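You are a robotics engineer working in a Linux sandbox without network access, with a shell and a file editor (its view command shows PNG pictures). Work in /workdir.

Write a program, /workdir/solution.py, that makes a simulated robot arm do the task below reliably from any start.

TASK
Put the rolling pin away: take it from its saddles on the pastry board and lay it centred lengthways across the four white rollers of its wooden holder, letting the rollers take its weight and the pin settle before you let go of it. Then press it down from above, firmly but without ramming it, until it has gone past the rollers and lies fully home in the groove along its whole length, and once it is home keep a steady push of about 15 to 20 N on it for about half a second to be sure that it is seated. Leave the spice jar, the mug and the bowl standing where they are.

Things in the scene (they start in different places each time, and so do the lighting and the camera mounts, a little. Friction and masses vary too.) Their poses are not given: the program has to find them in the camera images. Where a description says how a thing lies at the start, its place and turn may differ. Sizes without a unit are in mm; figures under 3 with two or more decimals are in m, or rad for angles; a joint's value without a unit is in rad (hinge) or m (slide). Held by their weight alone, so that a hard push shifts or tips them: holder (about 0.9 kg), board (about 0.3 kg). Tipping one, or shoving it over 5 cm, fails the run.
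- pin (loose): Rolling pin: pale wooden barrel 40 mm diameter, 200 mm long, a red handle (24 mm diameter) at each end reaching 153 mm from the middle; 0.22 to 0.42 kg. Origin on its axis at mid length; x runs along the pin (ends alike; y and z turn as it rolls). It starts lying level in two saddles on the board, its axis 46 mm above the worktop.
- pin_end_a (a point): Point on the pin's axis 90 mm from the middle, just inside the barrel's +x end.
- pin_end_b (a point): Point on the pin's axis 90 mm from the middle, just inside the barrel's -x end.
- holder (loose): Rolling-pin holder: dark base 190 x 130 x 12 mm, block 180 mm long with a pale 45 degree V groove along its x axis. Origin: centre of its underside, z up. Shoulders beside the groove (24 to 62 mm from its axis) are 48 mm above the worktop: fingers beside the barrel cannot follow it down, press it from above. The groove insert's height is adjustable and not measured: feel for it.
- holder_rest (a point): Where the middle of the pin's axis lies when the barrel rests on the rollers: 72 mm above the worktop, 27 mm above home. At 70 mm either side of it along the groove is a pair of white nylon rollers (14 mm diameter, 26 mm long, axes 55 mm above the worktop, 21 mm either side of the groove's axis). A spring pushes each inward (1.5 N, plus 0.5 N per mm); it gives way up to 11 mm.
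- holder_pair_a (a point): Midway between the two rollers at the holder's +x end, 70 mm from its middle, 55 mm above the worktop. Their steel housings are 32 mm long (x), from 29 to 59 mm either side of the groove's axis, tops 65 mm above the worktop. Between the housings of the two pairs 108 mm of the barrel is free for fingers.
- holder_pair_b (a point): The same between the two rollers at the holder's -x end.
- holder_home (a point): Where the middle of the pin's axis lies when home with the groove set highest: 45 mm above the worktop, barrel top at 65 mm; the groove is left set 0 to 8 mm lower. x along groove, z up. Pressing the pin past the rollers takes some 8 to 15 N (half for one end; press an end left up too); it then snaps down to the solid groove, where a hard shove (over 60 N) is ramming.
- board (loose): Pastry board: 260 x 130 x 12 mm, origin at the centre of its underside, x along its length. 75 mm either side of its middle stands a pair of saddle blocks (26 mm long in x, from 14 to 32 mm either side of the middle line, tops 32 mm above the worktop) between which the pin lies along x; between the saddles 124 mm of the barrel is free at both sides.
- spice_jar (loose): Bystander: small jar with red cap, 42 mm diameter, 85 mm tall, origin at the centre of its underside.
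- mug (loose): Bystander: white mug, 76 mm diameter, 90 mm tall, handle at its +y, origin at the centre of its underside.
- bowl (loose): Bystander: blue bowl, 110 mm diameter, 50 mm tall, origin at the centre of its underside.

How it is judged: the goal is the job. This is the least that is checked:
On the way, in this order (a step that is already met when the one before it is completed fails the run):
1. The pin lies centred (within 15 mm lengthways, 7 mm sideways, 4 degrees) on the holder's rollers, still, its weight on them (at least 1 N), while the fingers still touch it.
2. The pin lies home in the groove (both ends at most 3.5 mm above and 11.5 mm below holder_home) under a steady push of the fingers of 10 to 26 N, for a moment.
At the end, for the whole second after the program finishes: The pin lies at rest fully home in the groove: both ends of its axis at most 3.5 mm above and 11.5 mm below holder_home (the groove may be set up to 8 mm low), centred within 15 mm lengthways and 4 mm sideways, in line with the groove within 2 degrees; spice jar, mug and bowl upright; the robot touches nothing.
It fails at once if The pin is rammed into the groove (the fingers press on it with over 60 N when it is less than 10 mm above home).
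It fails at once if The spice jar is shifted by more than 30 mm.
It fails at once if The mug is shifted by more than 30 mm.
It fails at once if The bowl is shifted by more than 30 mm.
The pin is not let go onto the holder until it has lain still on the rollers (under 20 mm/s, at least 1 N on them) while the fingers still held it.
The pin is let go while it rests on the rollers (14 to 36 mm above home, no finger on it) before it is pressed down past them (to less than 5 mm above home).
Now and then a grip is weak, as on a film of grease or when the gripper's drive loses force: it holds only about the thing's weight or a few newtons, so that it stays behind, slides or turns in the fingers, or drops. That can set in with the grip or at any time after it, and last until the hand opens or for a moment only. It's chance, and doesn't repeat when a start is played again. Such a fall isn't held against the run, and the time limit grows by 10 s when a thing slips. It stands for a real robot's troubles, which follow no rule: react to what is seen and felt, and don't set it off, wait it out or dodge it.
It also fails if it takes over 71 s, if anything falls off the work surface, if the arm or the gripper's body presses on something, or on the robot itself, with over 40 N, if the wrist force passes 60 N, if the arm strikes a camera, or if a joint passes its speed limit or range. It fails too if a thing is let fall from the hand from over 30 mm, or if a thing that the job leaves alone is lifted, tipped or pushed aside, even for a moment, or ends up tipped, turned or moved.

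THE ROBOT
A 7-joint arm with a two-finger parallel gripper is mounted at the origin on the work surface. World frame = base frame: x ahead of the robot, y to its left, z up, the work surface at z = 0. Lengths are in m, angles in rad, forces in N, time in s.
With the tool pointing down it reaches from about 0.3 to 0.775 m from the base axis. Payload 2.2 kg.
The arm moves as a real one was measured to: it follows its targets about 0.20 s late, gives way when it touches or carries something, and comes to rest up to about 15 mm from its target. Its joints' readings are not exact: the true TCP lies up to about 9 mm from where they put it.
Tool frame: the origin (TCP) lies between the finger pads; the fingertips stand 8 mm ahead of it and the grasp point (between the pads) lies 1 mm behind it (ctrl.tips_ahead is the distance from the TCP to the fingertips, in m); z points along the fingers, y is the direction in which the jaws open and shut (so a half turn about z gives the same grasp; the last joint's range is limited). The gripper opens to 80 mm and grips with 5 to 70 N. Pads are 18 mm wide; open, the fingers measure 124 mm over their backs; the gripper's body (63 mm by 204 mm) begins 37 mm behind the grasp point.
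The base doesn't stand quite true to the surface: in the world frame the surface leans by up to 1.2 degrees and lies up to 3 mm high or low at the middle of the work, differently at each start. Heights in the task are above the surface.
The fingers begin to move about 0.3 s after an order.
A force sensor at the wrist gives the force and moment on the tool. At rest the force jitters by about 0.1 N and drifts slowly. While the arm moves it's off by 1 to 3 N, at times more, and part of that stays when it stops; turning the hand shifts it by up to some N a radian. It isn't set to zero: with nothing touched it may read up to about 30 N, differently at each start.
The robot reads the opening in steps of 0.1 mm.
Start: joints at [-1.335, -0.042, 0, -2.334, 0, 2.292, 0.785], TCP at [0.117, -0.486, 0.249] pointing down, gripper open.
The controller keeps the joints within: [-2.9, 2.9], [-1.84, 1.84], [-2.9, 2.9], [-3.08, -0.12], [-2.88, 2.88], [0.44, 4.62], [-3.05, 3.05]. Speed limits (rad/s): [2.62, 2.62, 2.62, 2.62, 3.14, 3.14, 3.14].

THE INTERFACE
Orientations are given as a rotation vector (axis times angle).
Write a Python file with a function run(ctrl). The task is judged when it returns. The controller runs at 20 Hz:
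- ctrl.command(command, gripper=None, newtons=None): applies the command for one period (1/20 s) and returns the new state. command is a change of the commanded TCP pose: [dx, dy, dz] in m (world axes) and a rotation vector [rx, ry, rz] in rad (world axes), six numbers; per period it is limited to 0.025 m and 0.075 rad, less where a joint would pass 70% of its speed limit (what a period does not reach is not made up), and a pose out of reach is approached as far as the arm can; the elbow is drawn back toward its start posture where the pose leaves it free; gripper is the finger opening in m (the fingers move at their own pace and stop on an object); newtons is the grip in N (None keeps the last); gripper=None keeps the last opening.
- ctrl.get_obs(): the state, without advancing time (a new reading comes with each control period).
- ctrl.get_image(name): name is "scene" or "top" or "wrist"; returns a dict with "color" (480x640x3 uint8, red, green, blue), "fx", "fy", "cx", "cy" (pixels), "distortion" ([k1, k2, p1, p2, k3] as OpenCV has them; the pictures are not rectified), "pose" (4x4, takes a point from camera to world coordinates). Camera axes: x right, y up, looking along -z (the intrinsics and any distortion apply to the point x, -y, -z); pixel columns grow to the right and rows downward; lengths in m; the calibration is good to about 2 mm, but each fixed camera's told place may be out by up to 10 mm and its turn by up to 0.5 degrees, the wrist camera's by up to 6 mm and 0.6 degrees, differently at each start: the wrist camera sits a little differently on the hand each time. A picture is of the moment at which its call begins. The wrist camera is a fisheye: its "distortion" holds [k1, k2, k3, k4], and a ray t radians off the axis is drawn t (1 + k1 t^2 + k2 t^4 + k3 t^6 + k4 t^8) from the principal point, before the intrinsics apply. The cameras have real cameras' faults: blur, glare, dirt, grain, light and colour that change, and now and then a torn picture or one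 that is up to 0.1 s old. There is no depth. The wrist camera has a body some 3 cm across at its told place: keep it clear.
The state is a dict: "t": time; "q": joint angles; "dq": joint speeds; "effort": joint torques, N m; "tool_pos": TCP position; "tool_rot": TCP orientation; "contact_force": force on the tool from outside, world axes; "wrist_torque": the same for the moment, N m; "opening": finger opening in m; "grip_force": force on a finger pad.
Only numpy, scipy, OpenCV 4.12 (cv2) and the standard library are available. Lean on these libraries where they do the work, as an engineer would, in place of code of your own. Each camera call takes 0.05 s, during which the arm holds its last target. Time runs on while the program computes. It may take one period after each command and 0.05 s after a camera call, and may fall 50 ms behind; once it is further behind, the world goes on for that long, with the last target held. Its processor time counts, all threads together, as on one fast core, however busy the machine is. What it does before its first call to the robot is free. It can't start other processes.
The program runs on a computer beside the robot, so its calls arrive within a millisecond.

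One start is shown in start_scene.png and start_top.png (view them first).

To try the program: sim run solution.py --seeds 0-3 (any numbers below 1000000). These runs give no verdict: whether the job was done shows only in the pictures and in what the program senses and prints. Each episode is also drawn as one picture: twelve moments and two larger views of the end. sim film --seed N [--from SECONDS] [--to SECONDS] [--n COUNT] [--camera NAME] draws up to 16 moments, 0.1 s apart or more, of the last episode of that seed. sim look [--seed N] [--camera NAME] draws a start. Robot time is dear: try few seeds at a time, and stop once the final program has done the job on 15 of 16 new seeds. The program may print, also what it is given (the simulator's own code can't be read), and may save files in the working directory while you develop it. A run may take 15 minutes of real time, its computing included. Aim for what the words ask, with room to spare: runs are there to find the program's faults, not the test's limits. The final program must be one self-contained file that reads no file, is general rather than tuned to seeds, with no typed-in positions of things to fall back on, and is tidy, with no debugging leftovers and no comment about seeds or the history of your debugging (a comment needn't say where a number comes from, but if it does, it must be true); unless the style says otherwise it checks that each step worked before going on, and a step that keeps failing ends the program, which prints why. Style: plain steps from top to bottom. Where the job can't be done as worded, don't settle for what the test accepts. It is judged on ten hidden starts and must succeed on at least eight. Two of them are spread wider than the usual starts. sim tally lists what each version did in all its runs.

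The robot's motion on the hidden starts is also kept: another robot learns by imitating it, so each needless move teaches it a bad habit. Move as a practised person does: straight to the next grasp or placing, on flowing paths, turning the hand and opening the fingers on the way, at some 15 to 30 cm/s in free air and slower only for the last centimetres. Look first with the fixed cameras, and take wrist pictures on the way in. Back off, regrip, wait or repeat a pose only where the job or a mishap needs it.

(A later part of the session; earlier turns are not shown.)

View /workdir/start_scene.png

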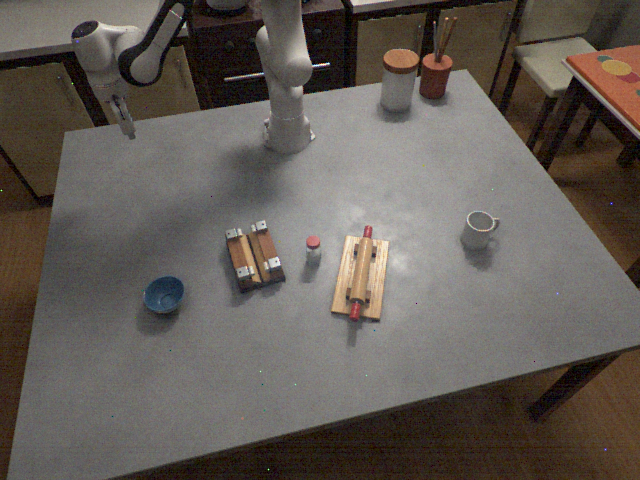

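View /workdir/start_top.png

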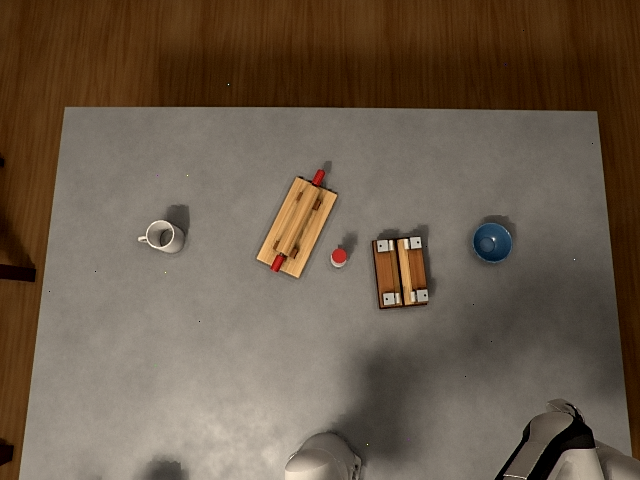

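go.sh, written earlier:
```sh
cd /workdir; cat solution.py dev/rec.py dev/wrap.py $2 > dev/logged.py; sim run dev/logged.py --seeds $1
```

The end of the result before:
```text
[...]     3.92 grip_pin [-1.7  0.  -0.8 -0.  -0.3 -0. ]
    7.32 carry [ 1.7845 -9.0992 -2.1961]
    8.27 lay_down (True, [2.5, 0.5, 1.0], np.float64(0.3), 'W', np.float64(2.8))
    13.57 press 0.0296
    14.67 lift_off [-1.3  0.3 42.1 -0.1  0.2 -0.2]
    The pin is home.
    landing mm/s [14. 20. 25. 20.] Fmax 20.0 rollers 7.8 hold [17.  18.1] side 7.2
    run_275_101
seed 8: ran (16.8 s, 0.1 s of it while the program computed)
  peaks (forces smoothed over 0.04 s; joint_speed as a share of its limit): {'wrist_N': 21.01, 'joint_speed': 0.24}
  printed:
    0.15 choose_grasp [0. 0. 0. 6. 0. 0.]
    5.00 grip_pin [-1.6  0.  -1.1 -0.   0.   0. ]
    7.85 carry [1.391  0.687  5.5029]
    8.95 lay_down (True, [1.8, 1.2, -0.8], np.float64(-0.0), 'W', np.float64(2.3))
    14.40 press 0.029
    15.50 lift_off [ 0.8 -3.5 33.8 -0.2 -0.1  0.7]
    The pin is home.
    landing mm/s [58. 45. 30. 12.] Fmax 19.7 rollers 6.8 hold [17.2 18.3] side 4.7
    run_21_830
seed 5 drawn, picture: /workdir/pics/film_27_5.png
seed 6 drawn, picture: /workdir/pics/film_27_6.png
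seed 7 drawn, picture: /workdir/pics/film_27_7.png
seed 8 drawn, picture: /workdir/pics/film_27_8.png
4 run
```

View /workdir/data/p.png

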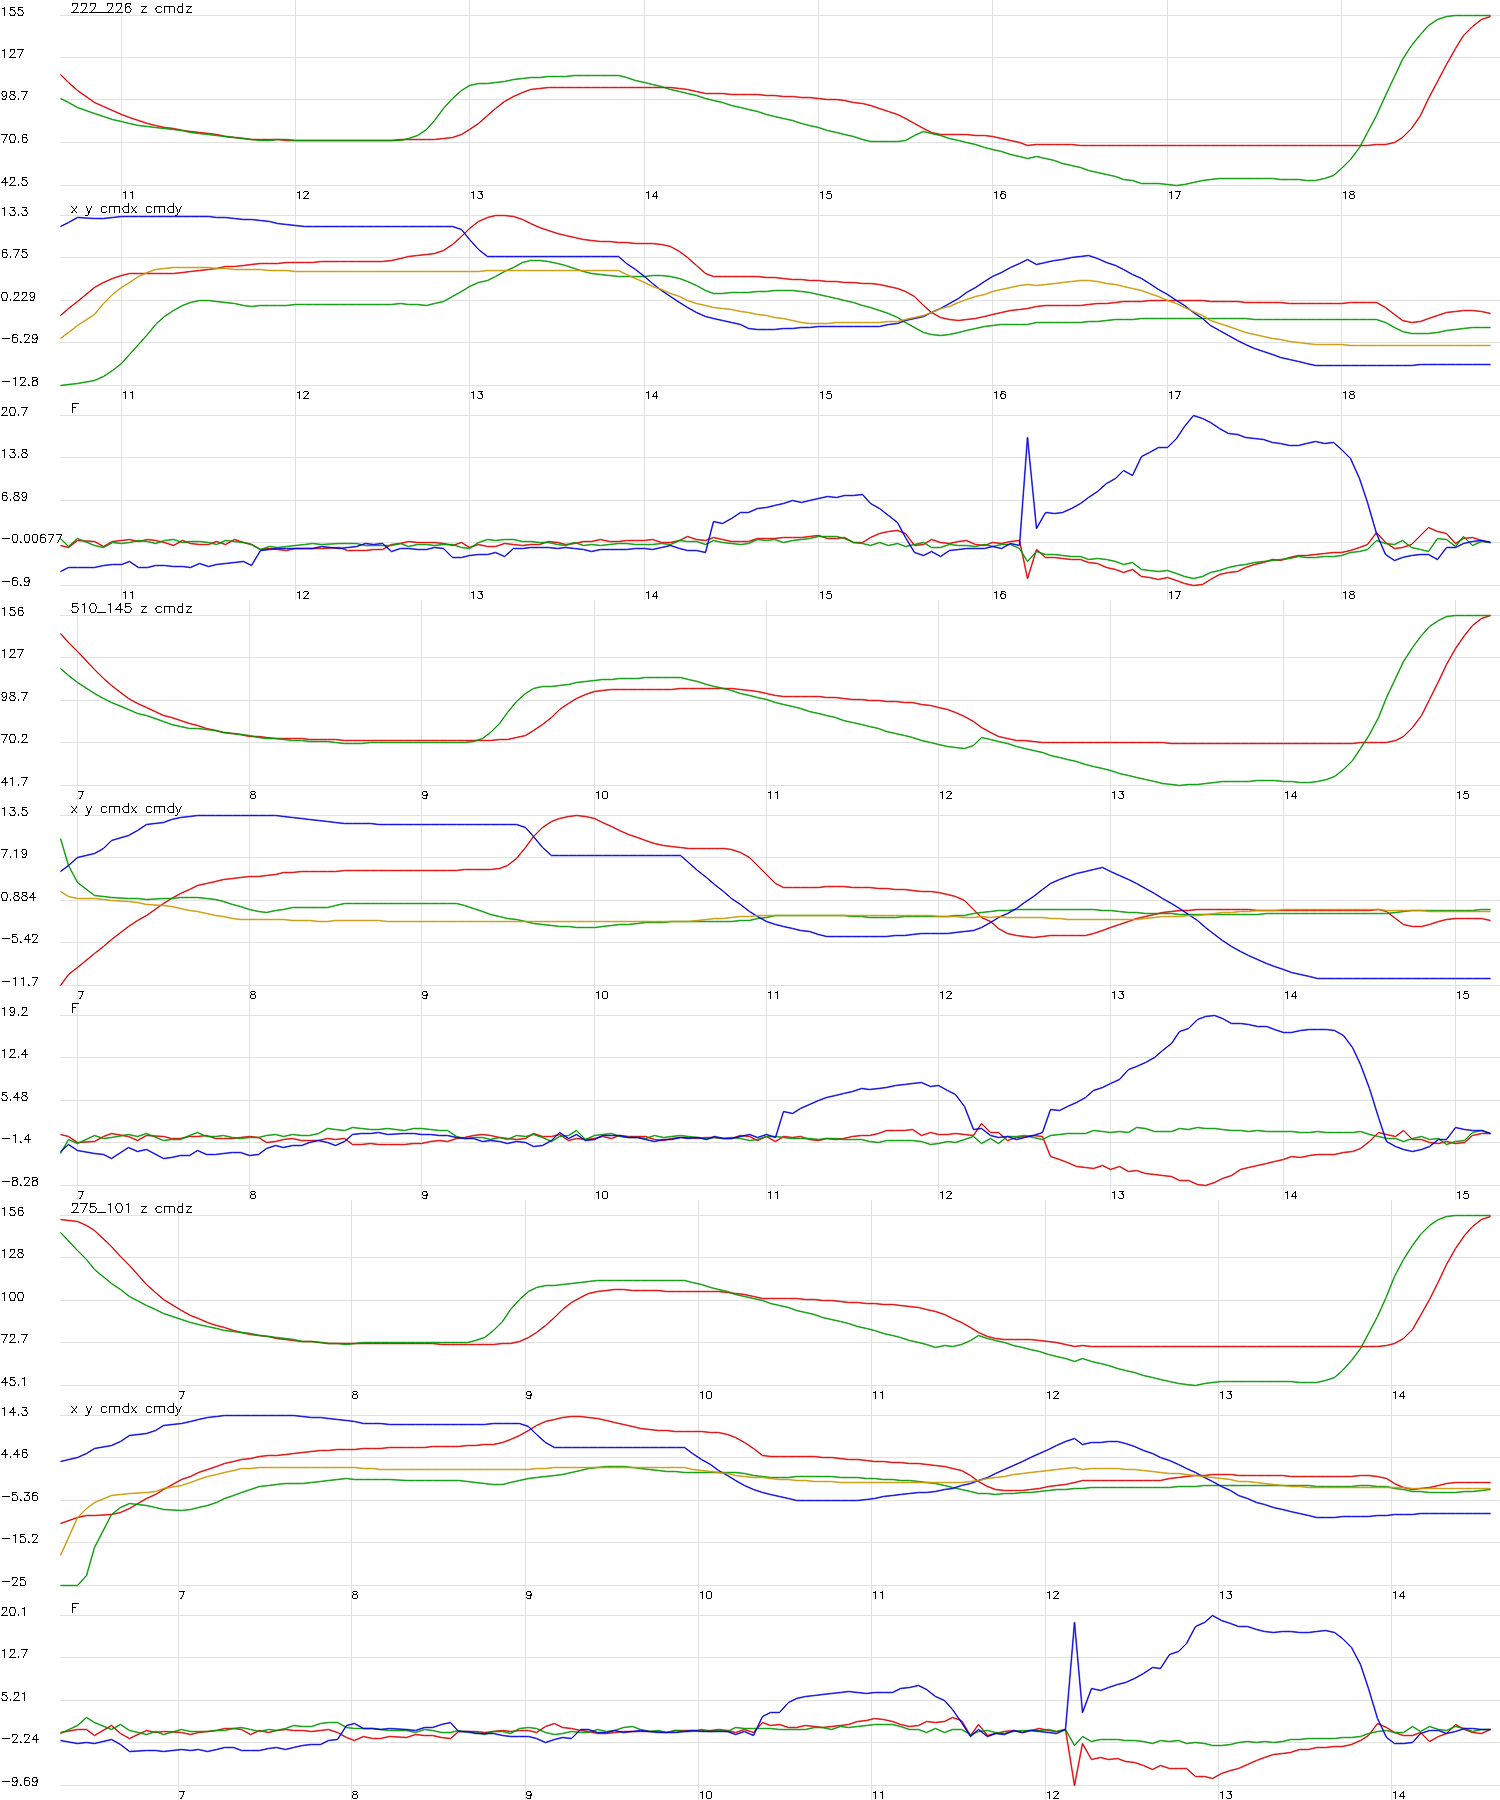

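```bash
cd /workdir; cat > dev/inj_base.py <<'E'

_cmd=Rec.command
def _inj(s,cmd,gripper=None,newtons=None):
    o=s.c.get_obs()
    if not hasattr(s,'tg') and o['grip_force']>30: s.tg=o['t']
    if hasattr(s,'tg'):
        dt=o['t']-s.tg
        if MODE=='drop' and T0<dt<T0+.15: gripper=.046
        if MODE=='turn' and T0<dt<T0+DUR: newtons=5
    return _cmd(s,cmd,gripper,newtons)
Rec.command=_inj
if MODE=='turn':
    _cg=choose_grasp; _n=[0]
    def choose_grasp(scene):
        _n[0]+=1
        return pose((SH if _n[0]==1 else 0,0,0))@_cg(scene)
if MODE=='end':
    _p=press; _n=[0]
    def press(arm,scene,along):
        _n[0]+=1
        return _p(arm,scene,SH if _n[0]==1 else along)
E
inj(){ (echo; echo "$2"; cat dev/inj_base.py) > dev/inj.py; echo "== $2"; sh dev/go.sh $1 dev/inj.py | grep -v -e printed -e ' run$'; }
inj 6 "MODE='drop';T0=0.9"; inj 7 "MODE='drop';T0=1.3"; inj 9 "MODE='turn';T0=.9;DUR=1;SH=.03"; inj 10 "MODE='end';SH=.085"
```

```text
== MODE='drop';T0=0.9
seed 6: ran (13.48 s, 0.13 s of it while the program computed)
  peaks (forces smoothed over 0.04 s; joint_speed as a share of its limit): {'wrist_N': 36.5, 'joint_speed': 0.29}
    0.10 choose_grasp [ 0.  0.  0. -0.  0.  0.]
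    4.75 grip_pin [-1.7  0.  -1.5 -0.  -0.2  0. ]
    6.20 carry None
    6.50 carry None
    The pin slipped out of the fingers.
    8.78 find_again (array([528., -80.,  26.]), array([ 1.  , -0.04, -0.02]))
    8.78 choose_grasp [ 0.  0.  0. -0.  0.  0.]
    The hand came down on something.
    10.43 find_again (array([527., -77.,  24.]), array([ 1.  , -0.04,  0.  ]))
    10.43 choose_grasp [ 0.  0.  0. -0.  0.  0.]
    The hand came down on something.
    11.03 find_again (array([527., -77.,  24.]), array([ 1.  , -0.04, -0.  ]))
    11.03 choose_grasp [ 0.  0.  0. -0.  0.  0.]
    The hand came down on something.
    11.58 find_again (array([527., -76.,  24.]), array([ 1.  , -0.04,  0.  ]))
    11.58 choose_grasp [ 0.  0.  0. -0.  0.  0.]
    The hand came down on something.
    12.18 find_again (array([527., -76.,  23.]), array([ 1.  , -0.04,  0.01]))
    Stopped: the pin could not be brought to the holder
    run_510_145
seed 6 drawn, picture: /workdir/pics/film_28_6.png
== MODE='drop';T0=1.3
seed 7: ran (21.48 s, 0.28 s of it while the program computed)
  peaks (forces smoothed over 0.04 s; joint_speed as a share of its limit): {'wrist_N': 21.77, 'joint_speed': 0.26}
    0.15 choose_grasp [ 0.  0.  0. -0.  0.  0.]
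    3.90 grip_pin [-1.7  0.  -0.8 -0.  -0.3  0. ]
    5.75 carry None
    6.05 carry None
    The pin slipped out of the fingers.
    8.38 find_again (array([530., 152.,  26.]), array([ 1.  , -0.06,  0.01]))
    8.38 choose_grasp [15.  0.  0. 12.  0.  0.]
    10.72 grip_pin [-16.7   0.   -0.5  -0.    0.1   0. ]
    12.88 carry [ 1.951  -8.6418 -2.1898]
    13.88 lay_down (True, [1.5, -0.3, -0.1], np.float64(0.5), 'W', np.float64(3.5))
    19.07 press 0.0329
    20.18 lift_off [-1.2 -1.8 40.3 -0.1 -0.5  1. ]
    The pin is home.
    landing mm/s [ 2. -1.  1.  7.] Fmax 19.5 rollers 6.5 hold [15.8 18. ] side 8.5
    run_275_101
seed 7 drawn, picture: /workdir/pics/film_29_7.png
== MODE='turn';T0=.9;DUR=1;SH=.03
seed 9: ran (15.9 s, 1.4 s of it while the program computed)
  peaks (forces smoothed over 0.04 s; joint_speed as a share of its limit): {'wrist_N': 7.46, 'joint_speed': 0.48}
    0.10 choose_grasp [30.  0.  0. -0.  0.  0.]
    4.30 grip_pin [-31.5   0.   -1.2  -0.    0.3  -0. ]
    The wrist camera did not make out the holder on the way in.
    8.63 carry [-5.5647 -5.0385 -5.1099]
    The pin is off centre on the rollers by [ 3. -1. 14.] mm.
    9.40 lay_down (False, [3.0, -1.2, 13.7], np.float64(0.4), 'W', np.float64(-2.9))
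    The wrist camera did not make out the holder on the way in.
    10.60 carry [ -6.008   -2.7066 -10.9745]
    11.30 lay_down (True, [7.0, 1.0, 9.3], np.float64(-0.2), 'W', np.float64(3.0))
    Stopped: the fingers do not shut
    run_510_724
seed 9 drawn, picture: /workdir/pics/film_30_9.png
== MODE='end';SH=.085
seed 10: ran (15.62 s, 0.27 s of it while the program computed)
  peaks (forces smoothed over 0.04 s; joint_speed as a share of its limit): {'wrist_N': 17.35, 'joint_speed': 0.28}
    0.10 choose_grasp [ 0.  0.  0. -0.  0.  0.]
    4.60 grip_pin [-1.8  0.  -1.4 -0.  -0.2  0. ]
    7.86 carry [ 3.4665 16.0097  7.0023]
    8.86 lay_down (True, [2.8, -1.3, 4.1], np.float64(0.2), 'W', np.float64(3.0))
    13.21 press 0.0276
    14.32 lift_off [ 0.7  4.  51.9 -0.1 14.1 -0.7]
    The pin is home.
    landing mm/s [4. 3. 3. 4.] Fmax 16.8 rollers 6.9 hold [14.9 16.8] side 4.2
    run_332_992
seed 10 drawn, picture: /workdir/pics/film_31_10.png
```

View /workdir/pics/film_28_6.png

View /workdir/pics/film_30_9.png

```bash
cd /workdir; python3 dev/notes.py data/run_510_724.pkl | grep -v board | cut -c1-130; python3 dev/notes.py data/run_510_145.pkl | grep pin | tail -22; cat > dev/w.py <<'E'
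import pickle,sys,cv2,numpy as np
d=pickle.load(open('data/run_%s.pkl'%sys.argv[1],'rb')); ims=[d['ims'][int(i)][2]['color'] for i in sys.argv[2:]]
cv2.imwrite('data/w.png',np.vstack([np.hstack(ims[i:i+3]) for i in range(0,len(ims),3)])[:,:,::-1])
E
python3 dev/w.py 510_724 12 14 16 18 20 23 26 28 -1
```

View /workdir/data/w.png

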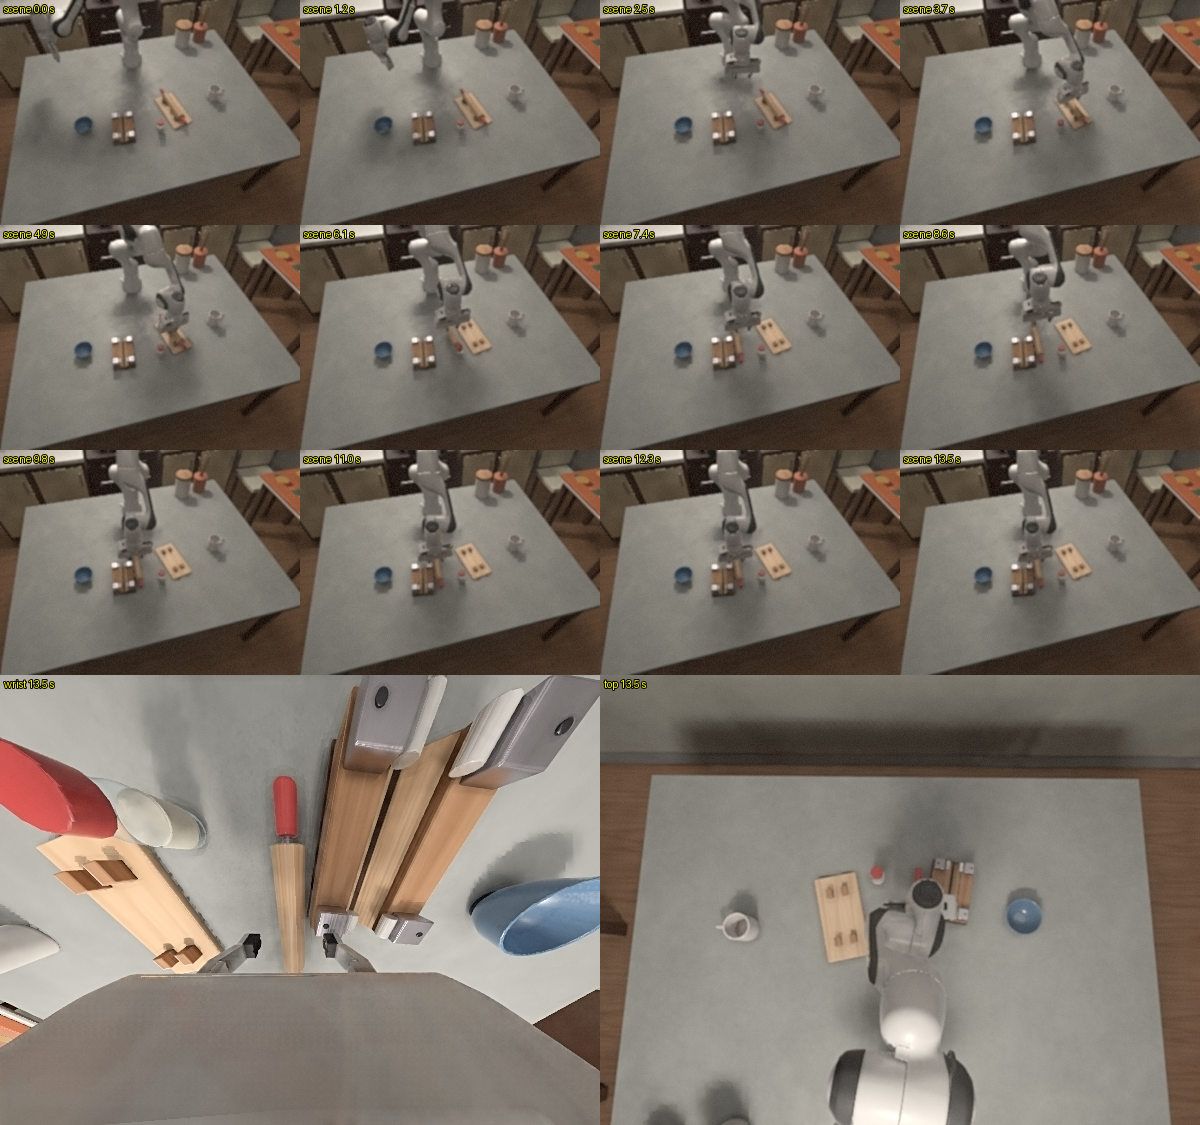

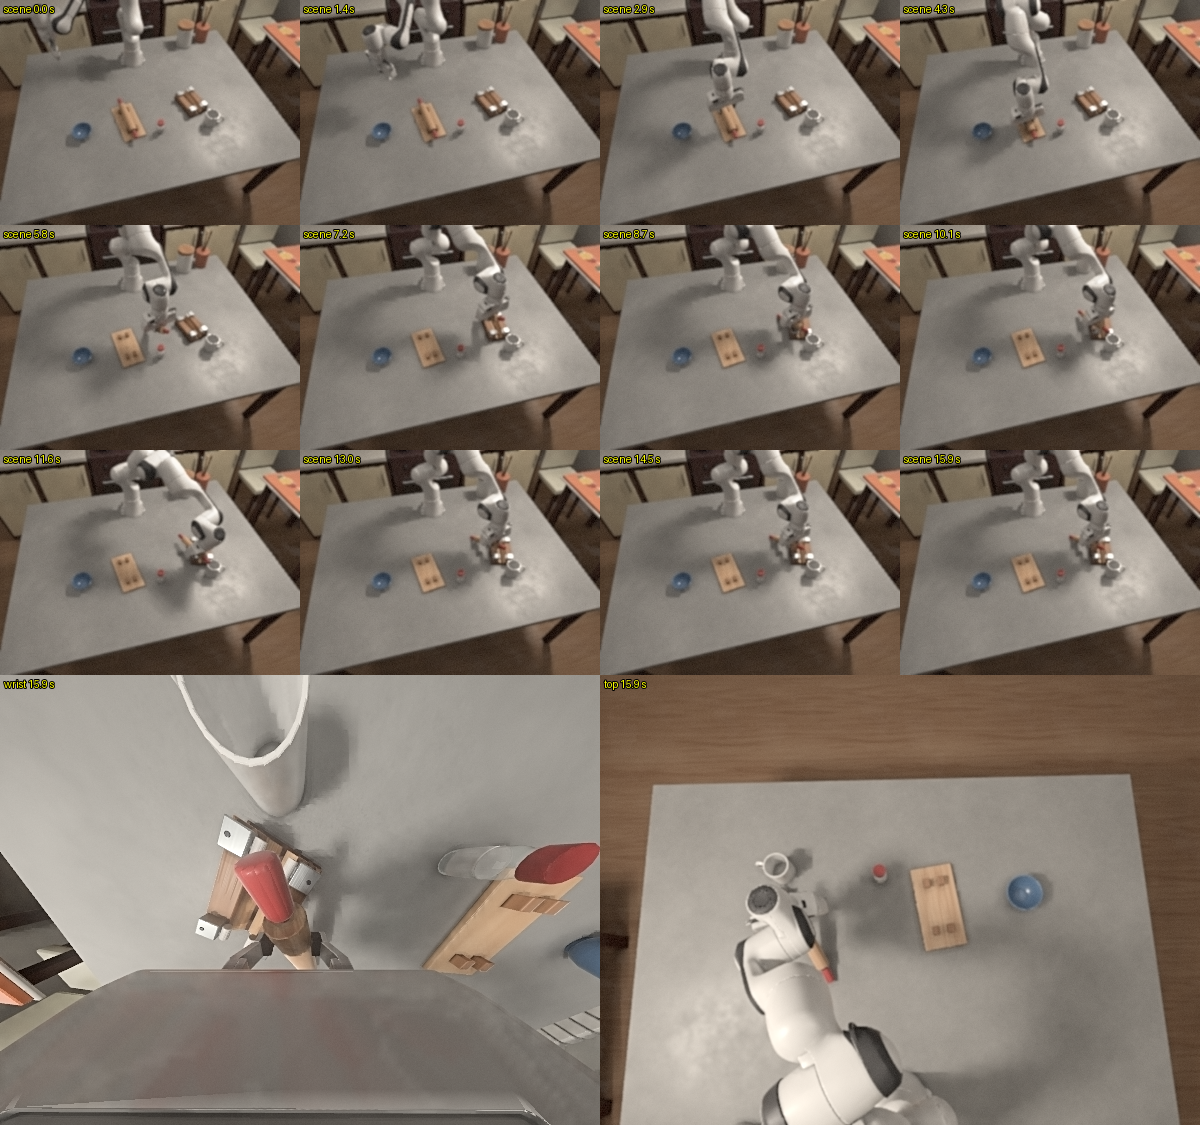

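```text
holder 0 t0.00 z250 [512.4 286.    0.    0.    0.   15. ] 0.84  16ms
holder 14 t5.70 z144 [511.2 279.4   0.9   0.    0.   15. ] 0.00  4ms
holder 15 t5.90 z146 [511.2 279.4   0.9   0.    0.   15. ] 0.00  4ms
holder 16 t6.14 z147 [511.2 279.4   0.9   0.    0.   15. ] 0.00  8ms
holder 17 t6.35 z148 [511.2 279.4   0.9   0.    0.   15. ] 0.00  16ms
holder 18 t6.55 z149 [511.2 279.4   0.9   0.    0.   15. ] 0.00  7ms
holder 19 t6.75 z152 [511.2 279.4   0.9   0.    0.   15. ] 0.00  20ms
holder 20 t6.98 z155 [511.2 279.4   0.9   0.    0.   15. ] 0.00  12ms
holder 21 t7.19 z150 [512.6 282.4   2.9  -0.    0.   15.4] 0.18  20ms
holder 22 t7.41 z135 [511.2 279.4   0.9   0.    0.   15. ] 0.00  20ms
holder 23 t7.62 z123 [511.2 279.4   0.9   0.    0.   15. ] 0.00  8ms
holder 24 t7.83 z119 [511.2 279.4   0.9   0.    0.   15. ] 0.00  4ms
holder 25 t8.07 z112 [511.2 279.4   0.9   0.    0.   15. ] 0.00  20ms
holder 26 t8.28 z101 [511.2 279.4   0.9   0.    0.   15. ] 0.00  4ms
holder 27 t9.28 z85 [511.2 279.4   0.9   0.    0.   15. ] 0.00  12ms
holder 28 t9.50 z85 [511.2 279.4   0.9   0.    0.   15. ] 0.00  4ms
holder 29 t9.70 z86 [511.2 279.4   0.9   0.    0.   15. ] 0.00  4ms
holder 30 t9.90 z95 [511.2 279.4   0.9   0.    0.   15. ] 0.00  4ms
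holder 31 t10.10 z100 [511.2 279.4   0.9   0.    0.   15. ] 0.00  4ms
holder 32 t11.25 z84 [511.2 279.4   0.9   0.    0.   15. ] 0.00  4ms
pads 1 t0.05 z250 [ 115.7 -487.5  252.3  179.9   -0.   -76.6] 0.68 [  0.9   1.5  -2.7 179.9  -0.    0.1] 13ms
pin 2 t1.80 z224 [ 548.9 -131.9   34.6    0.     0.    10.6] 0.65 [  55.9 -205.4  185.5    0.8    0.7  -46.2] 16ms
pin 3 t2.00 z220 [ 550.  -134.5   40.1    0.     0.    10.9] 0.72 [  72.5 -151.4  179.5    0.5    0.1  -37.1] 12ms
pin 4 t2.20 z212 [ 548.1 -137.2   45.6    0.     0.    11. ] 0.81 [ 71.9 -97.8 167.4   0.1  -0.4 -27. ] 12ms
pin 5 t2.40 z205 [ 548.6 -137.5   46.     0.     0.    10.8] 0.66 [ 53.1 -51.4 159.9   0.2  -0.5 -16.1] 15ms
pin 6 t2.60 z197 [ 554.2 -136.    46.4    0.     0.    11. ] 0.74 [ 21.9 -16.7 150.5   0.4  -0.9  -7.3] 16ms
pin 7 t2.80 z171 [ 553.2 -137.5   46.4    0.     0.    10.9] 0.65 [ -6.7   4.2 124.8   0.   -0.4  -1.8] 12ms
pin 8 t3.00 z129 [ 551.4 -136.5   46.9    0.     0.    10.4] 0.71 [-20.5   5.3  82.4  -0.4  -0.1   0.9] 16ms
pin 9 t3.20 z94 [ 551.1 -138.1   46.9    0.     0.    11.7] 0.69 [-23.5   2.8  46.8  -0.8   0.1  -0. ] 12ms
pin 10 t4.90 z81 [ 556.8 -143.1   79.9   -0.3   -2.2    8.4] 0.73 [-33.8   1.4   0.4   0.    1.6   1.2] 13ms
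pin 11 t5.10 z125 [ 561.9 -137.   123.    -0.7   -0.3    7.8] 0.71 [-33.2   2.3   1.4   0.   -0.6   1.9] 17ms
pin 12 t5.30 z145 [ 562.6 -104.8  140.5   -0.5    2.7    9.7] 0.53 [-29.9   1.4   4.    0.   -3.5   1.5] 16ms
pin 13 t5.50 z145 [554.3 -49.6 139.6  -0.1   7.3  10.6] 0.12 [-30.7   1.6   5.3   0.   -7.4   1.6] 12ms
pin 14 t5.70 z144 [546.6  11.1 140.4   0.3   3.9  11.5] 0.00 [-29.9   1.4   4.    0.   -3.5   1.5] 10ms
pin 14 t5.70 z144 [547.4  12.2 138.6   0.3 -13.1  12.7] 0.12 [-28.9   0.5   5.7   0.   13.5   0.2] 16ms
pin 14 t5.70 z144 [544.1  11.4 151.1   0.2  11.   13. ] 0.18 [-32.4   0.5  -6.8  -0.  -10.6   0.1] 20ms
pin 14 t5.70 z144 [546.8  12.6 132.7   0.3 -23.9  12.9] 0.00 [-29.3  -0.   11.7  -0.   24.3  -0. ] 12ms
pin 14 t5.70 z144 [550.   13.  156.7   0.2  25.4  12.8] 0.19 [-26.3   0.3 -12.4  -0.1 -24.9   0.3] 16ms
pin 14 t5.70 z144 [544.8  12.1 145.6   0.3   0.1  13. ] 0.00 [-31.5   0.   -1.2  -0.    0.3  -0. ] 16ms
pin 15 t5.90 z146 [540.1  64.1 141.1   0.5   7.6  12.4] 0.18 [-29.    1.4   5.2   0.1  -7.2   1.3] 13ms
pin 15 t5.90 z146 [537.3  65.1 142.1   0.4 -12.1  13.6] 0.15 [-31.5  -0.2   4.1  -0.   12.6  -0. ] 12ms
pin 15 t5.90 z146 [537.8  64.2 154.7   0.4  10.4  13.5] 0.20 [-31.3   0.7  -8.5  -0.   -9.9   0.2] 16ms
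pin 15 t5.90 z146 [538.1  65.5 131.4   0.4 -23.   13.6] 0.22 [-30.6  -0.4  14.8  -0.1  23.4  -0.2] 16ms
pin 15 t5.90 z146 [544.   65.9 161.5   0.4  26.6  13.7] 0.14 [-25.    0.4 -15.3  -0.1 -26.2   0.1] 12ms
pin 15 t5.90 z146 [537.5  64.8 149.9   0.4  -1.1  13.7] 0.17 [-31.5   0.1  -3.6  -0.    1.5  -0.1] 16ms
pin 16 t6.14 z147 [530.9  87.8 142.3   0.5   6.7  12.2] 0.16 [-34.1   1.4   5.1   0.   -6.4   1.6] 18ms
pin 16 t6.14 z147 [532.7  89.9 143.    0.5  -9.5  13.6] 0.22 [-32.   -0.2   4.4   0.    9.9   0.1] 16ms
pin 16 t6.14 z147 [534.9  89.9 156.7   0.5  12.3  13.9] 0.11 [-29.9   0.3  -9.2   0.  -11.9  -0. ] 16ms
pin 16 t6.14 z147 [536.4  91.4 132.8   0.4 -23.9  13.9] 0.24 [-27.9  -0.7  14.6  -0.1  24.3  -0.3] 24ms
pin 16 t6.14 z147 [539.5  90.9 160.4   0.5  26.3  13.9] 0.11 [-25.2   0.3 -13.1  -0.  -25.9   0.1] 16ms
pin 16 t6.14 z147 [535.4  90.5 152.9   0.5  -0.1  13.9] 0.21 [-29.2  -0.2  -5.5  -0.    0.5  -0.1] 16ms
pin 17 t6.35 z148 [523.6 126.3 143.6   0.8   5.1  12.8] 0.18 [-33.7   1.    4.4   0.1  -4.7   1.3] 18ms
pin 17 t6.35 z148 [529.6 128.7 143.4   0.8 -11.6  13.7] 0.20 [-27.3   0.2   4.6   0.   12.    0.2] 20ms
pin 17 t6.35 z148 [527.1 127.2 157.5   0.7  11.9  13.9] 0.19 [-30.2   0.8  -9.5  -0.1 -11.6   0.3] 12ms
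pin 17 t6.35 z148 [526.8 129.1 135.5   0.7 -22.1  13.9] 0.24 [-29.8  -0.7  12.6  -0.1  22.4  -0.2] 16ms
pin 17 t6.35 z148 [521.2 126.2 166.    0.7  23.9  14.2] 0.11 [-36.2   0.3 -18.   -0.1 -23.5   0.2] 20ms
pin 17 t6.35 z148 [525.6 127.9 151.7   0.7  -2.3  14.2] 0.20 [-31.4  -0.1  -3.6  -0.    2.6  -0.2] 16ms
pin 18 t6.55 z149 [518.8 159.1 144.4   0.9   6.   13.1] 0.18 [-30.9   1.3   4.9   0.   -5.8   1.5] 17ms
pin 18 t6.55 z149 [519.7 161.1 146.    0.8 -10.   14.6] 0.24 [-29.6  -0.4   3.3  -0.1  10.2  -0.3] 20ms
pin 18 t6.55 z149 [519.8 160.  157.7   0.8  12.4  14.4] 0.15 [-29.8   0.5  -8.4  -0.  -12.2   0.2] 16ms
pin 18 t6.55 z149 [518.9 161.1 134.    0.9 -23.5  14.2] 0.23 [-30.3  -0.4  15.3  -0.1  23.7  -0.2] 15ms
pin 18 t6.55 z149 [524.  161.3 161.4   0.9  24.9  14.7] 0.19 [-25.4   0.2 -12.1  -0.  -24.7   0.1] 12ms
pin 18 t6.55 z149 [516.6 159.6 152.1   0.9   0.7  14.4] 0.17 [-33.    0.2  -2.8  -0.   -0.5   0.1] 19ms
pin 19 t6.75 z152 [508.7 178.3 147.5   1.    5.   13.1] 0.12 [-38.    1.4   4.6   0.   -5.1   1.5] 12ms
pin 19 t6.75 z152 [515.  181.3 146.8   1.  -12.5  14.3] 0.00 [-31.1   0.    5.3  -0.   12.3  -0. ] 8ms
pin 19 t6.75 z152 [515.5 181.3 159.9   1.   11.5  14.7] 0.00 [-30.6   0.   -7.8  -0.  -11.7   0. ] 12ms
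pin 19 t6.75 z152 [515.8 182.2 137.8   1.  -23.8  14.2] 0.15 [-30.1  -0.5  14.3  -0.1  23.7  -0.1] 16ms
pin 19 t6.75 z152 [517.7 181.7 166.1   1.   23.5  14.9] 0.00 [-28.3   0.  -14.   -0.  -23.7   0. ] 12ms
pin 19 t6.75 z152 [514.6 181.1 153.4   0.9  -0.5  14.5] 0.00 [-31.5  -0.   -1.2  -0.    0.3   0. ] 8ms
pin 20 t6.98 z155 [511.8 204.8 152.5   0.9   2.6  12.9] 0.16 [-31.    2.3   2.2   0.   -2.7   1.9] 19ms
pin 20 t6.98 z155 [511.8 206.1 152.1   1.  -12.7  14.4] 0.24 [-30.5   1.    2.7   0.   12.5   0.2] 20ms
pin 20 t6.98 z155 [509.  206.5 162.8   0.9  12.4  15.2] 0.14 [-33.2  -0.3  -8.    0.  -12.6  -0.2] 12ms
pin 20 t6.98 z155 [514.9 207.7 145.5   1.  -24.6  14.3] 0.20 [-27.2   0.3   9.3   0.   24.5   0.1] 20ms
pin 20 t6.98 z155 [516.1 208.5 167.7   1.1  24.9  15.4] 0.21 [-25.8  -0.4 -12.9   0.1 -25.   -0.2] 16ms
pin 20 t6.98 z155 [510.6 206.7 156.    0.9  -0.5  14.8] 0.00 [-31.5   0.   -1.2  -0.    0.3  -0. ] 8ms
pin 21 t7.19 z150 [505.4 242.8 144.2   0.6   7.2  13.7] 0.21 [-32.6   1.1   5.6   0.   -7.3   1.4] 16ms
pin 21 t7.19 z150 [505.8 244.  143.8   0.5 -10.   14.9] 0.14 [-32.    0.    6.    0.    9.9   0. ] 12ms
pin 21 t7.19 z150 [508.3 244.4 158.3   0.5  12.6  15.1] 0.18 [-29.4   0.1  -8.5  -0.  -12.6   0. ] 26ms
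pin 21 t7.19 z150 [508.4 245.5 134.1   0.4 -24.3  15.1] 0.28 [-29.1  -0.7  15.7  -0.1  24.3  -0.3] 16ms
pin 21 t7.19 z150 [513.2 245.2 162.9   0.5  26.7  15.1] 0.14 [-24.4   0.6 -13.1  -0.1 -26.7   0.2] 16ms
pin 21 t7.19 z150 [506.1 244.  152.    0.5  -1.5  15.1] 0.20 [-31.7  -0.   -2.2  -0.    1.4  -0.1] 15ms
pin 22 t7.41 z135 [501.6 270.3 130.3   0.5   5.3  13.6] 0.17 [-31.5   1.5   5.3   0.   -4.7   1.6] 16ms
pin 22 t7.41 z135 [502.1 272.3 129.2   0.5 -11.5  15.1] 0.13 [-30.5  -0.3   6.5  -0.   12.1  -0.1] 12ms
pin 22 t7.41 z135 [499.1 271.2 144.    0.5  13.   15.3] 0.16 [-33.9  -0.2  -8.3   0.  -12.4  -0.1] 16ms
pin 22 t7.41 z135 [503.3 272.3 123.9   0.5 -23.7  14.9] 0.00 [-29.3   0.   11.7  -0.   24.3   0. ] 12ms
pin 22 t7.41 z135 [496.7 269.8 153.    0.4  21.5  15. ] 0.20 [-36.6   0.5 -17.3  -0.1 -20.9   0.3] 16ms
pin 22 t7.41 z135 [500.8 271.7 137.3   0.5  -0.7  15.3] 0.13 [-32.   -0.2  -1.7  -0.    1.3  -0.1] 16ms
pin 23 t7.62 z123 [500.  272.9 119.9   0.4   5.2  13.5] 0.16 [-34.3   1.5   4.1   0.   -3.8   1.5] 16ms
pin 23 t7.62 z123 [505.3 275.9 118.5   0.4  -9.6  15.1] 0.25 [-28.4   0.    5.4  -0.   10.9  -0.2] 16ms
pin 23 t7.62 z123 [500.2 274.5 133.2   0.4  11.5  15.1] 0.21 [-34.   -0.1  -9.2   0.  -10.1  -0.1] 20ms
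pin 23 t7.62 z123 [505.  276.  115.7   0.4 -22.5  14.8] 0.33 [-28.6  -0.2   8.2  -0.   23.8  -0. ] 20ms
pin 23 t7.62 z123 [509.3 276.8 136.5   0.4  24.9  15.1] 0.18 [-24.7   0.  -12.7  -0.  -23.5   0.1] 12ms
pin 23 t7.62 z123 [501.9 274.1 126.    0.4  -1.5  14.6] 0.26 [-32.3   0.8  -2.1   0.    2.8   0.3] 16ms
pin 24 t7.83 z119 [507.4 274.5 113.4   0.3   7.1  13.6] 0.18 [-29.3   0.8   5.9   0.1  -5.6   1.2] 17ms
pin 24 t7.83 z119 [508.2 276.  115.2   0.2  -8.   15. ] 0.28 [-28.3  -0.5   4.1  -0.1   9.4  -0.3] 16ms
pin 24 t7.83 z119 [505.5 274.8 127.9   0.3  13.   14.9] 0.20 [-31.4  -0.1  -8.6   0.  -11.5  -0.1] 12ms
pin 24 t7.83 z119 [512.3 276.  113.5   0.4 -23.7  14.3] 0.31 [-24.3   0.5   5.6   0.1  25.2   0.3] 16ms
pin 24 t7.83 z119 [503.3 274.1 137.4   0.3  22.9  14.8] 0.28 [-34.   -0.  -18.   -0.  -21.4   0.1] 16ms
pin 24 t7.83 z119 [503.9 274.7 120.    0.3  -1.5  14.9] 0.22 [-32.8  -0.4  -0.6  -0.    3.   -0.2] 16ms
pin 25 t8.07 z112 [507.5 273.2 109.6   0.1   3.7  13.2] 0.17 [-31.5   1.6   3.4   0.   -2.2   1.6] 14ms
pin 25 t8.07 z112 [504.9 273.8 111.3   0.2 -10.6  14.5] 0.19 [-33.9   0.4   1.7   0.1  12.1   0.3] 20ms
pin 25 t8.07 z112 [512.9 276.3 119.4   0.1  13.4  14.8] 0.24 [-25.7   0.   -6.5  -0.  -12.    0. ] 16ms
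pin 25 t8.07 z112 [508.5 274.9 103.9   0.2 -22.3  14.4] 0.29 [-29.9   0.3   9.    0.1  23.8   0.4] 12ms
pin 25 t8.07 z112 [510.  275.5 127.4   0.   25.2  14.7] 0.32 [-28.9   0.1 -14.5  -0.1 -23.7   0.1] 16ms
pin 25 t8.07 z112 [507.3 275.  114.6   0.1   2.4  15. ] 0.30 [-31.4  -0.1  -1.6   0.   -0.9  -0.2] 16ms
pin 26 t8.28 z101 [512.  274.6  96.1  -0.    7.3  13.6] 0.37 [-27.9   1.    5.3   0.1  -6.    1.2] 11ms
pin 26 t8.28 z101 [507.1 274.2  96.    0.  -12.4  14.5] 0.27 [-32.7   0.2   5.6   0.1  13.7   0.3] 20ms
pin 26 t8.28 z101 [510.4 273.9 109.5  -0.2  10.9  14. ] 0.35 [-29.9   1.3  -8.   -0.2  -9.6   0.8] 16ms
pin 26 t8.28 z101 [510.5 275.7  88.9   0.  -23.1  14.7] 0.38 [-28.9  -0.5  12.6   0.1  24.4   0.2] 16ms
pin 26 t8.28 z101 [511.4 274.1 117.7  -0.5  20.5  13.7] 0.38 [-29.1   1.4 -16.3  -0.4 -19.2   1.1] 20ms
pin 26 t8.28 z101 [506.1 273.4 102.3  -0.   -1.   14.2] 0.31 [-34.    0.7  -0.7   0.    2.3   0.6] 16ms
pin 27 t9.28 z85 [518.6 280.3  78.6  -0.8   7.3  14.6] 0.27 [-25.6  -0.2   6.7   0.1  -7.2   0.6] 13ms
pin 27 t9.28 z85 [513.9 279.3  79.   -1.  -13.4  15.7] 0.38 [-30.4  -0.4   6.3  -0.   13.5  -0.2] 12ms
pin 27 t9.28 z85 [513.1 278.8  93.   -1.   10.9  15. ] 0.28 [-31.3   0.1  -7.6  -0.  -10.8   0.2] 16ms
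pin 27 t9.28 z85 [514.7 279.6  71.5  -1.1 -23.4  16. ] 0.73 [-29.5  -0.7  13.8  -0.1  23.5  -0.3] 12ms
pin 28 t9.50 z85 [515.2 280.1  71.1  -1.2 -23.7  16.1] 0.75 [-29.2  -0.8  14.1  -0.1  23.7  -0.3] 11ms
pin 29 t9.70 z86 [514.7 280.7  72.   -0.9 -23.6  15.4] 0.75 [-29.6  -0.9  14.1  -0.1  23.7  -0.2] 11ms
pin 30 t9.90 z95 [514.1 284.   80.4  -0.4 -23.7  14.2] 0.74 [-29.   -0.7  15.5  -0.1  26.5  -0.2] 12ms
pin 31 t10.10 z100 [510.8 283.9  87.6  -0.5 -20.   14.2] 0.78 [-28.3  -0.8  16.3  -0.1  27.   -0.2] 11ms
pin 32 t11.25 z84 [517.8 283.3  80.    0.5  -1.8  15.1] 0.24 [-27.7  -1.1  17.3  -0.2  27.6  -0.4] 14ms
pin 6 t3.05 z208 [520.9 154.2  53.3   0.    0.   12.4] 0.70 [ 42.7 -35.6 155.1   0.9  -0.8  -2.8] 12ms
pin 7 t3.25 z178 [520.3 154.9  53.3   0.    0.   12.1] 0.74 [ 20.   -9.7 124.8   0.5  -0.6   1. ] 12ms
pin 8 t3.45 z133 [518.4 156.   53.3   0.    0.   12.2] 0.60 [ 9.1 -3.7 79.7 -0.1  0.   1.8] 12ms
pin 9 t3.65 z98 [518.4 157.   52.5   0.    0.   12.1] 0.56 [ 6.1 -4.8 45.4 -0.6  0.6  1.8] 16ms
pin 10 t5.35 z89 [528.  154.3  91.7   0.    1.2  10.7] 0.86 [-0.5  0.3 -2.8 -0.  -1.8  0.3] 13ms
pin 11 t5.55 z132 [531.7 148.9 132.4  -0.3  -0.4  10.5] 0.88 [-1.1  0.2  0.1 -0.  -0.6  0.4] 15ms
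pin 12 t5.75 z154 [537.3 121.2 152.7  -0.4  -2.1   8.9] 0.90 [-1.6 -0.1  1.1 -0.   1.1  0.9] 11ms
pin 13 t5.95 z155 [545.9  65.1 153.9  -0.5  -2.6   5.2] 0.83 [-1.7 -0.4  1.1  0.   1.9  1.2] 8ms
pin 14 t8.35 z240 [527.7 -80.2  23.4  -0.    1.3  -2.6] 0.93 [-39.5  32.7 216.2   0.2  -1.4   1.3] 16ms
pin 14 t8.35 z240 [528.  -80.   25.8  -0.    0.4  -2.6] 0.95 [-39.3  32.5 213.9   0.2  -0.5   1.3] 20ms
pin 15 t8.67 z240 [528.  -80.5  22.6  -0.    2.3  -2.6] 0.89 [-37.7  33.  217.6   0.2  -2.2   1.3] 16ms
pin 15 t8.67 z240 [528.3 -80.2  25.8  -0.    1.1  -2.6] 0.89 [-37.4  32.7 214.4   0.2  -0.9   1.3] 16ms
pin 16 t8.88 z239 [527.3 -80.4  22.4  -0.    2.   -2.6] 0.91 [-37.   32.9 216.9   0.1  -1.8   1.3] 11ms
pin 17 t9.08 z236 [527.3 -80.3  23.9  -0.    1.2  -2.6] 0.92 [-31.8  30.9 212.1   0.1  -0.5   1.4] 13ms
pin 18 t9.28 z216 [526.6 -79.9  22.7  -0.    1.4  -2.7] 0.90 [-14.5  19.6 193.9   0.    0.4   1.6] 10ms
pin 19 t9.48 z174 [527.3 -78.9  23.7  -0.    1.6  -2.5] 0.97 [  3.4   4.1 150.7  -0.1   0.1   1. ] 12ms
pin 20 t9.68 z123 [527.3 -77.8  24.1   0.    1.4  -2.2] 0.92 [12.2 -1.  99.  -0.3  0.6  0.1] 16ms
pin 21 t9.88 z84 [527.3 -76.8  23.    0.    0.3  -2.2] 0.91 [13.7 -2.  60.5 -0.4  2.  -0. ] 17ms
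pin 22 t10.38 z80 [527.  -76.7  23.8  -0.   -0.1  -2.2] 0.91 [ 9.2 -2.3 55.8 -0.3  1.6 -0.3] 13ms
pin 23 t10.98 z79 [526.9 -76.7  24.2  -0.    0.2  -2.1] 0.88 [ 1.5 -3.1 55.2 -0.2  0.5 -0.3] 9ms
pin 24 t11.53 z79 [526.5 -76.5  23.6  -0.   -0.1  -2.1] 0.93 [-2.6 -3.6 55.6 -0.2  0.6 -0.5] 14ms
pin 25 t12.13 z79 [526.6 -76.2  22.6  -0.   -0.6  -2.3] 0.88 [-3.2 -3.8 56.6 -0.2  1.2 -0.6] 10ms
```

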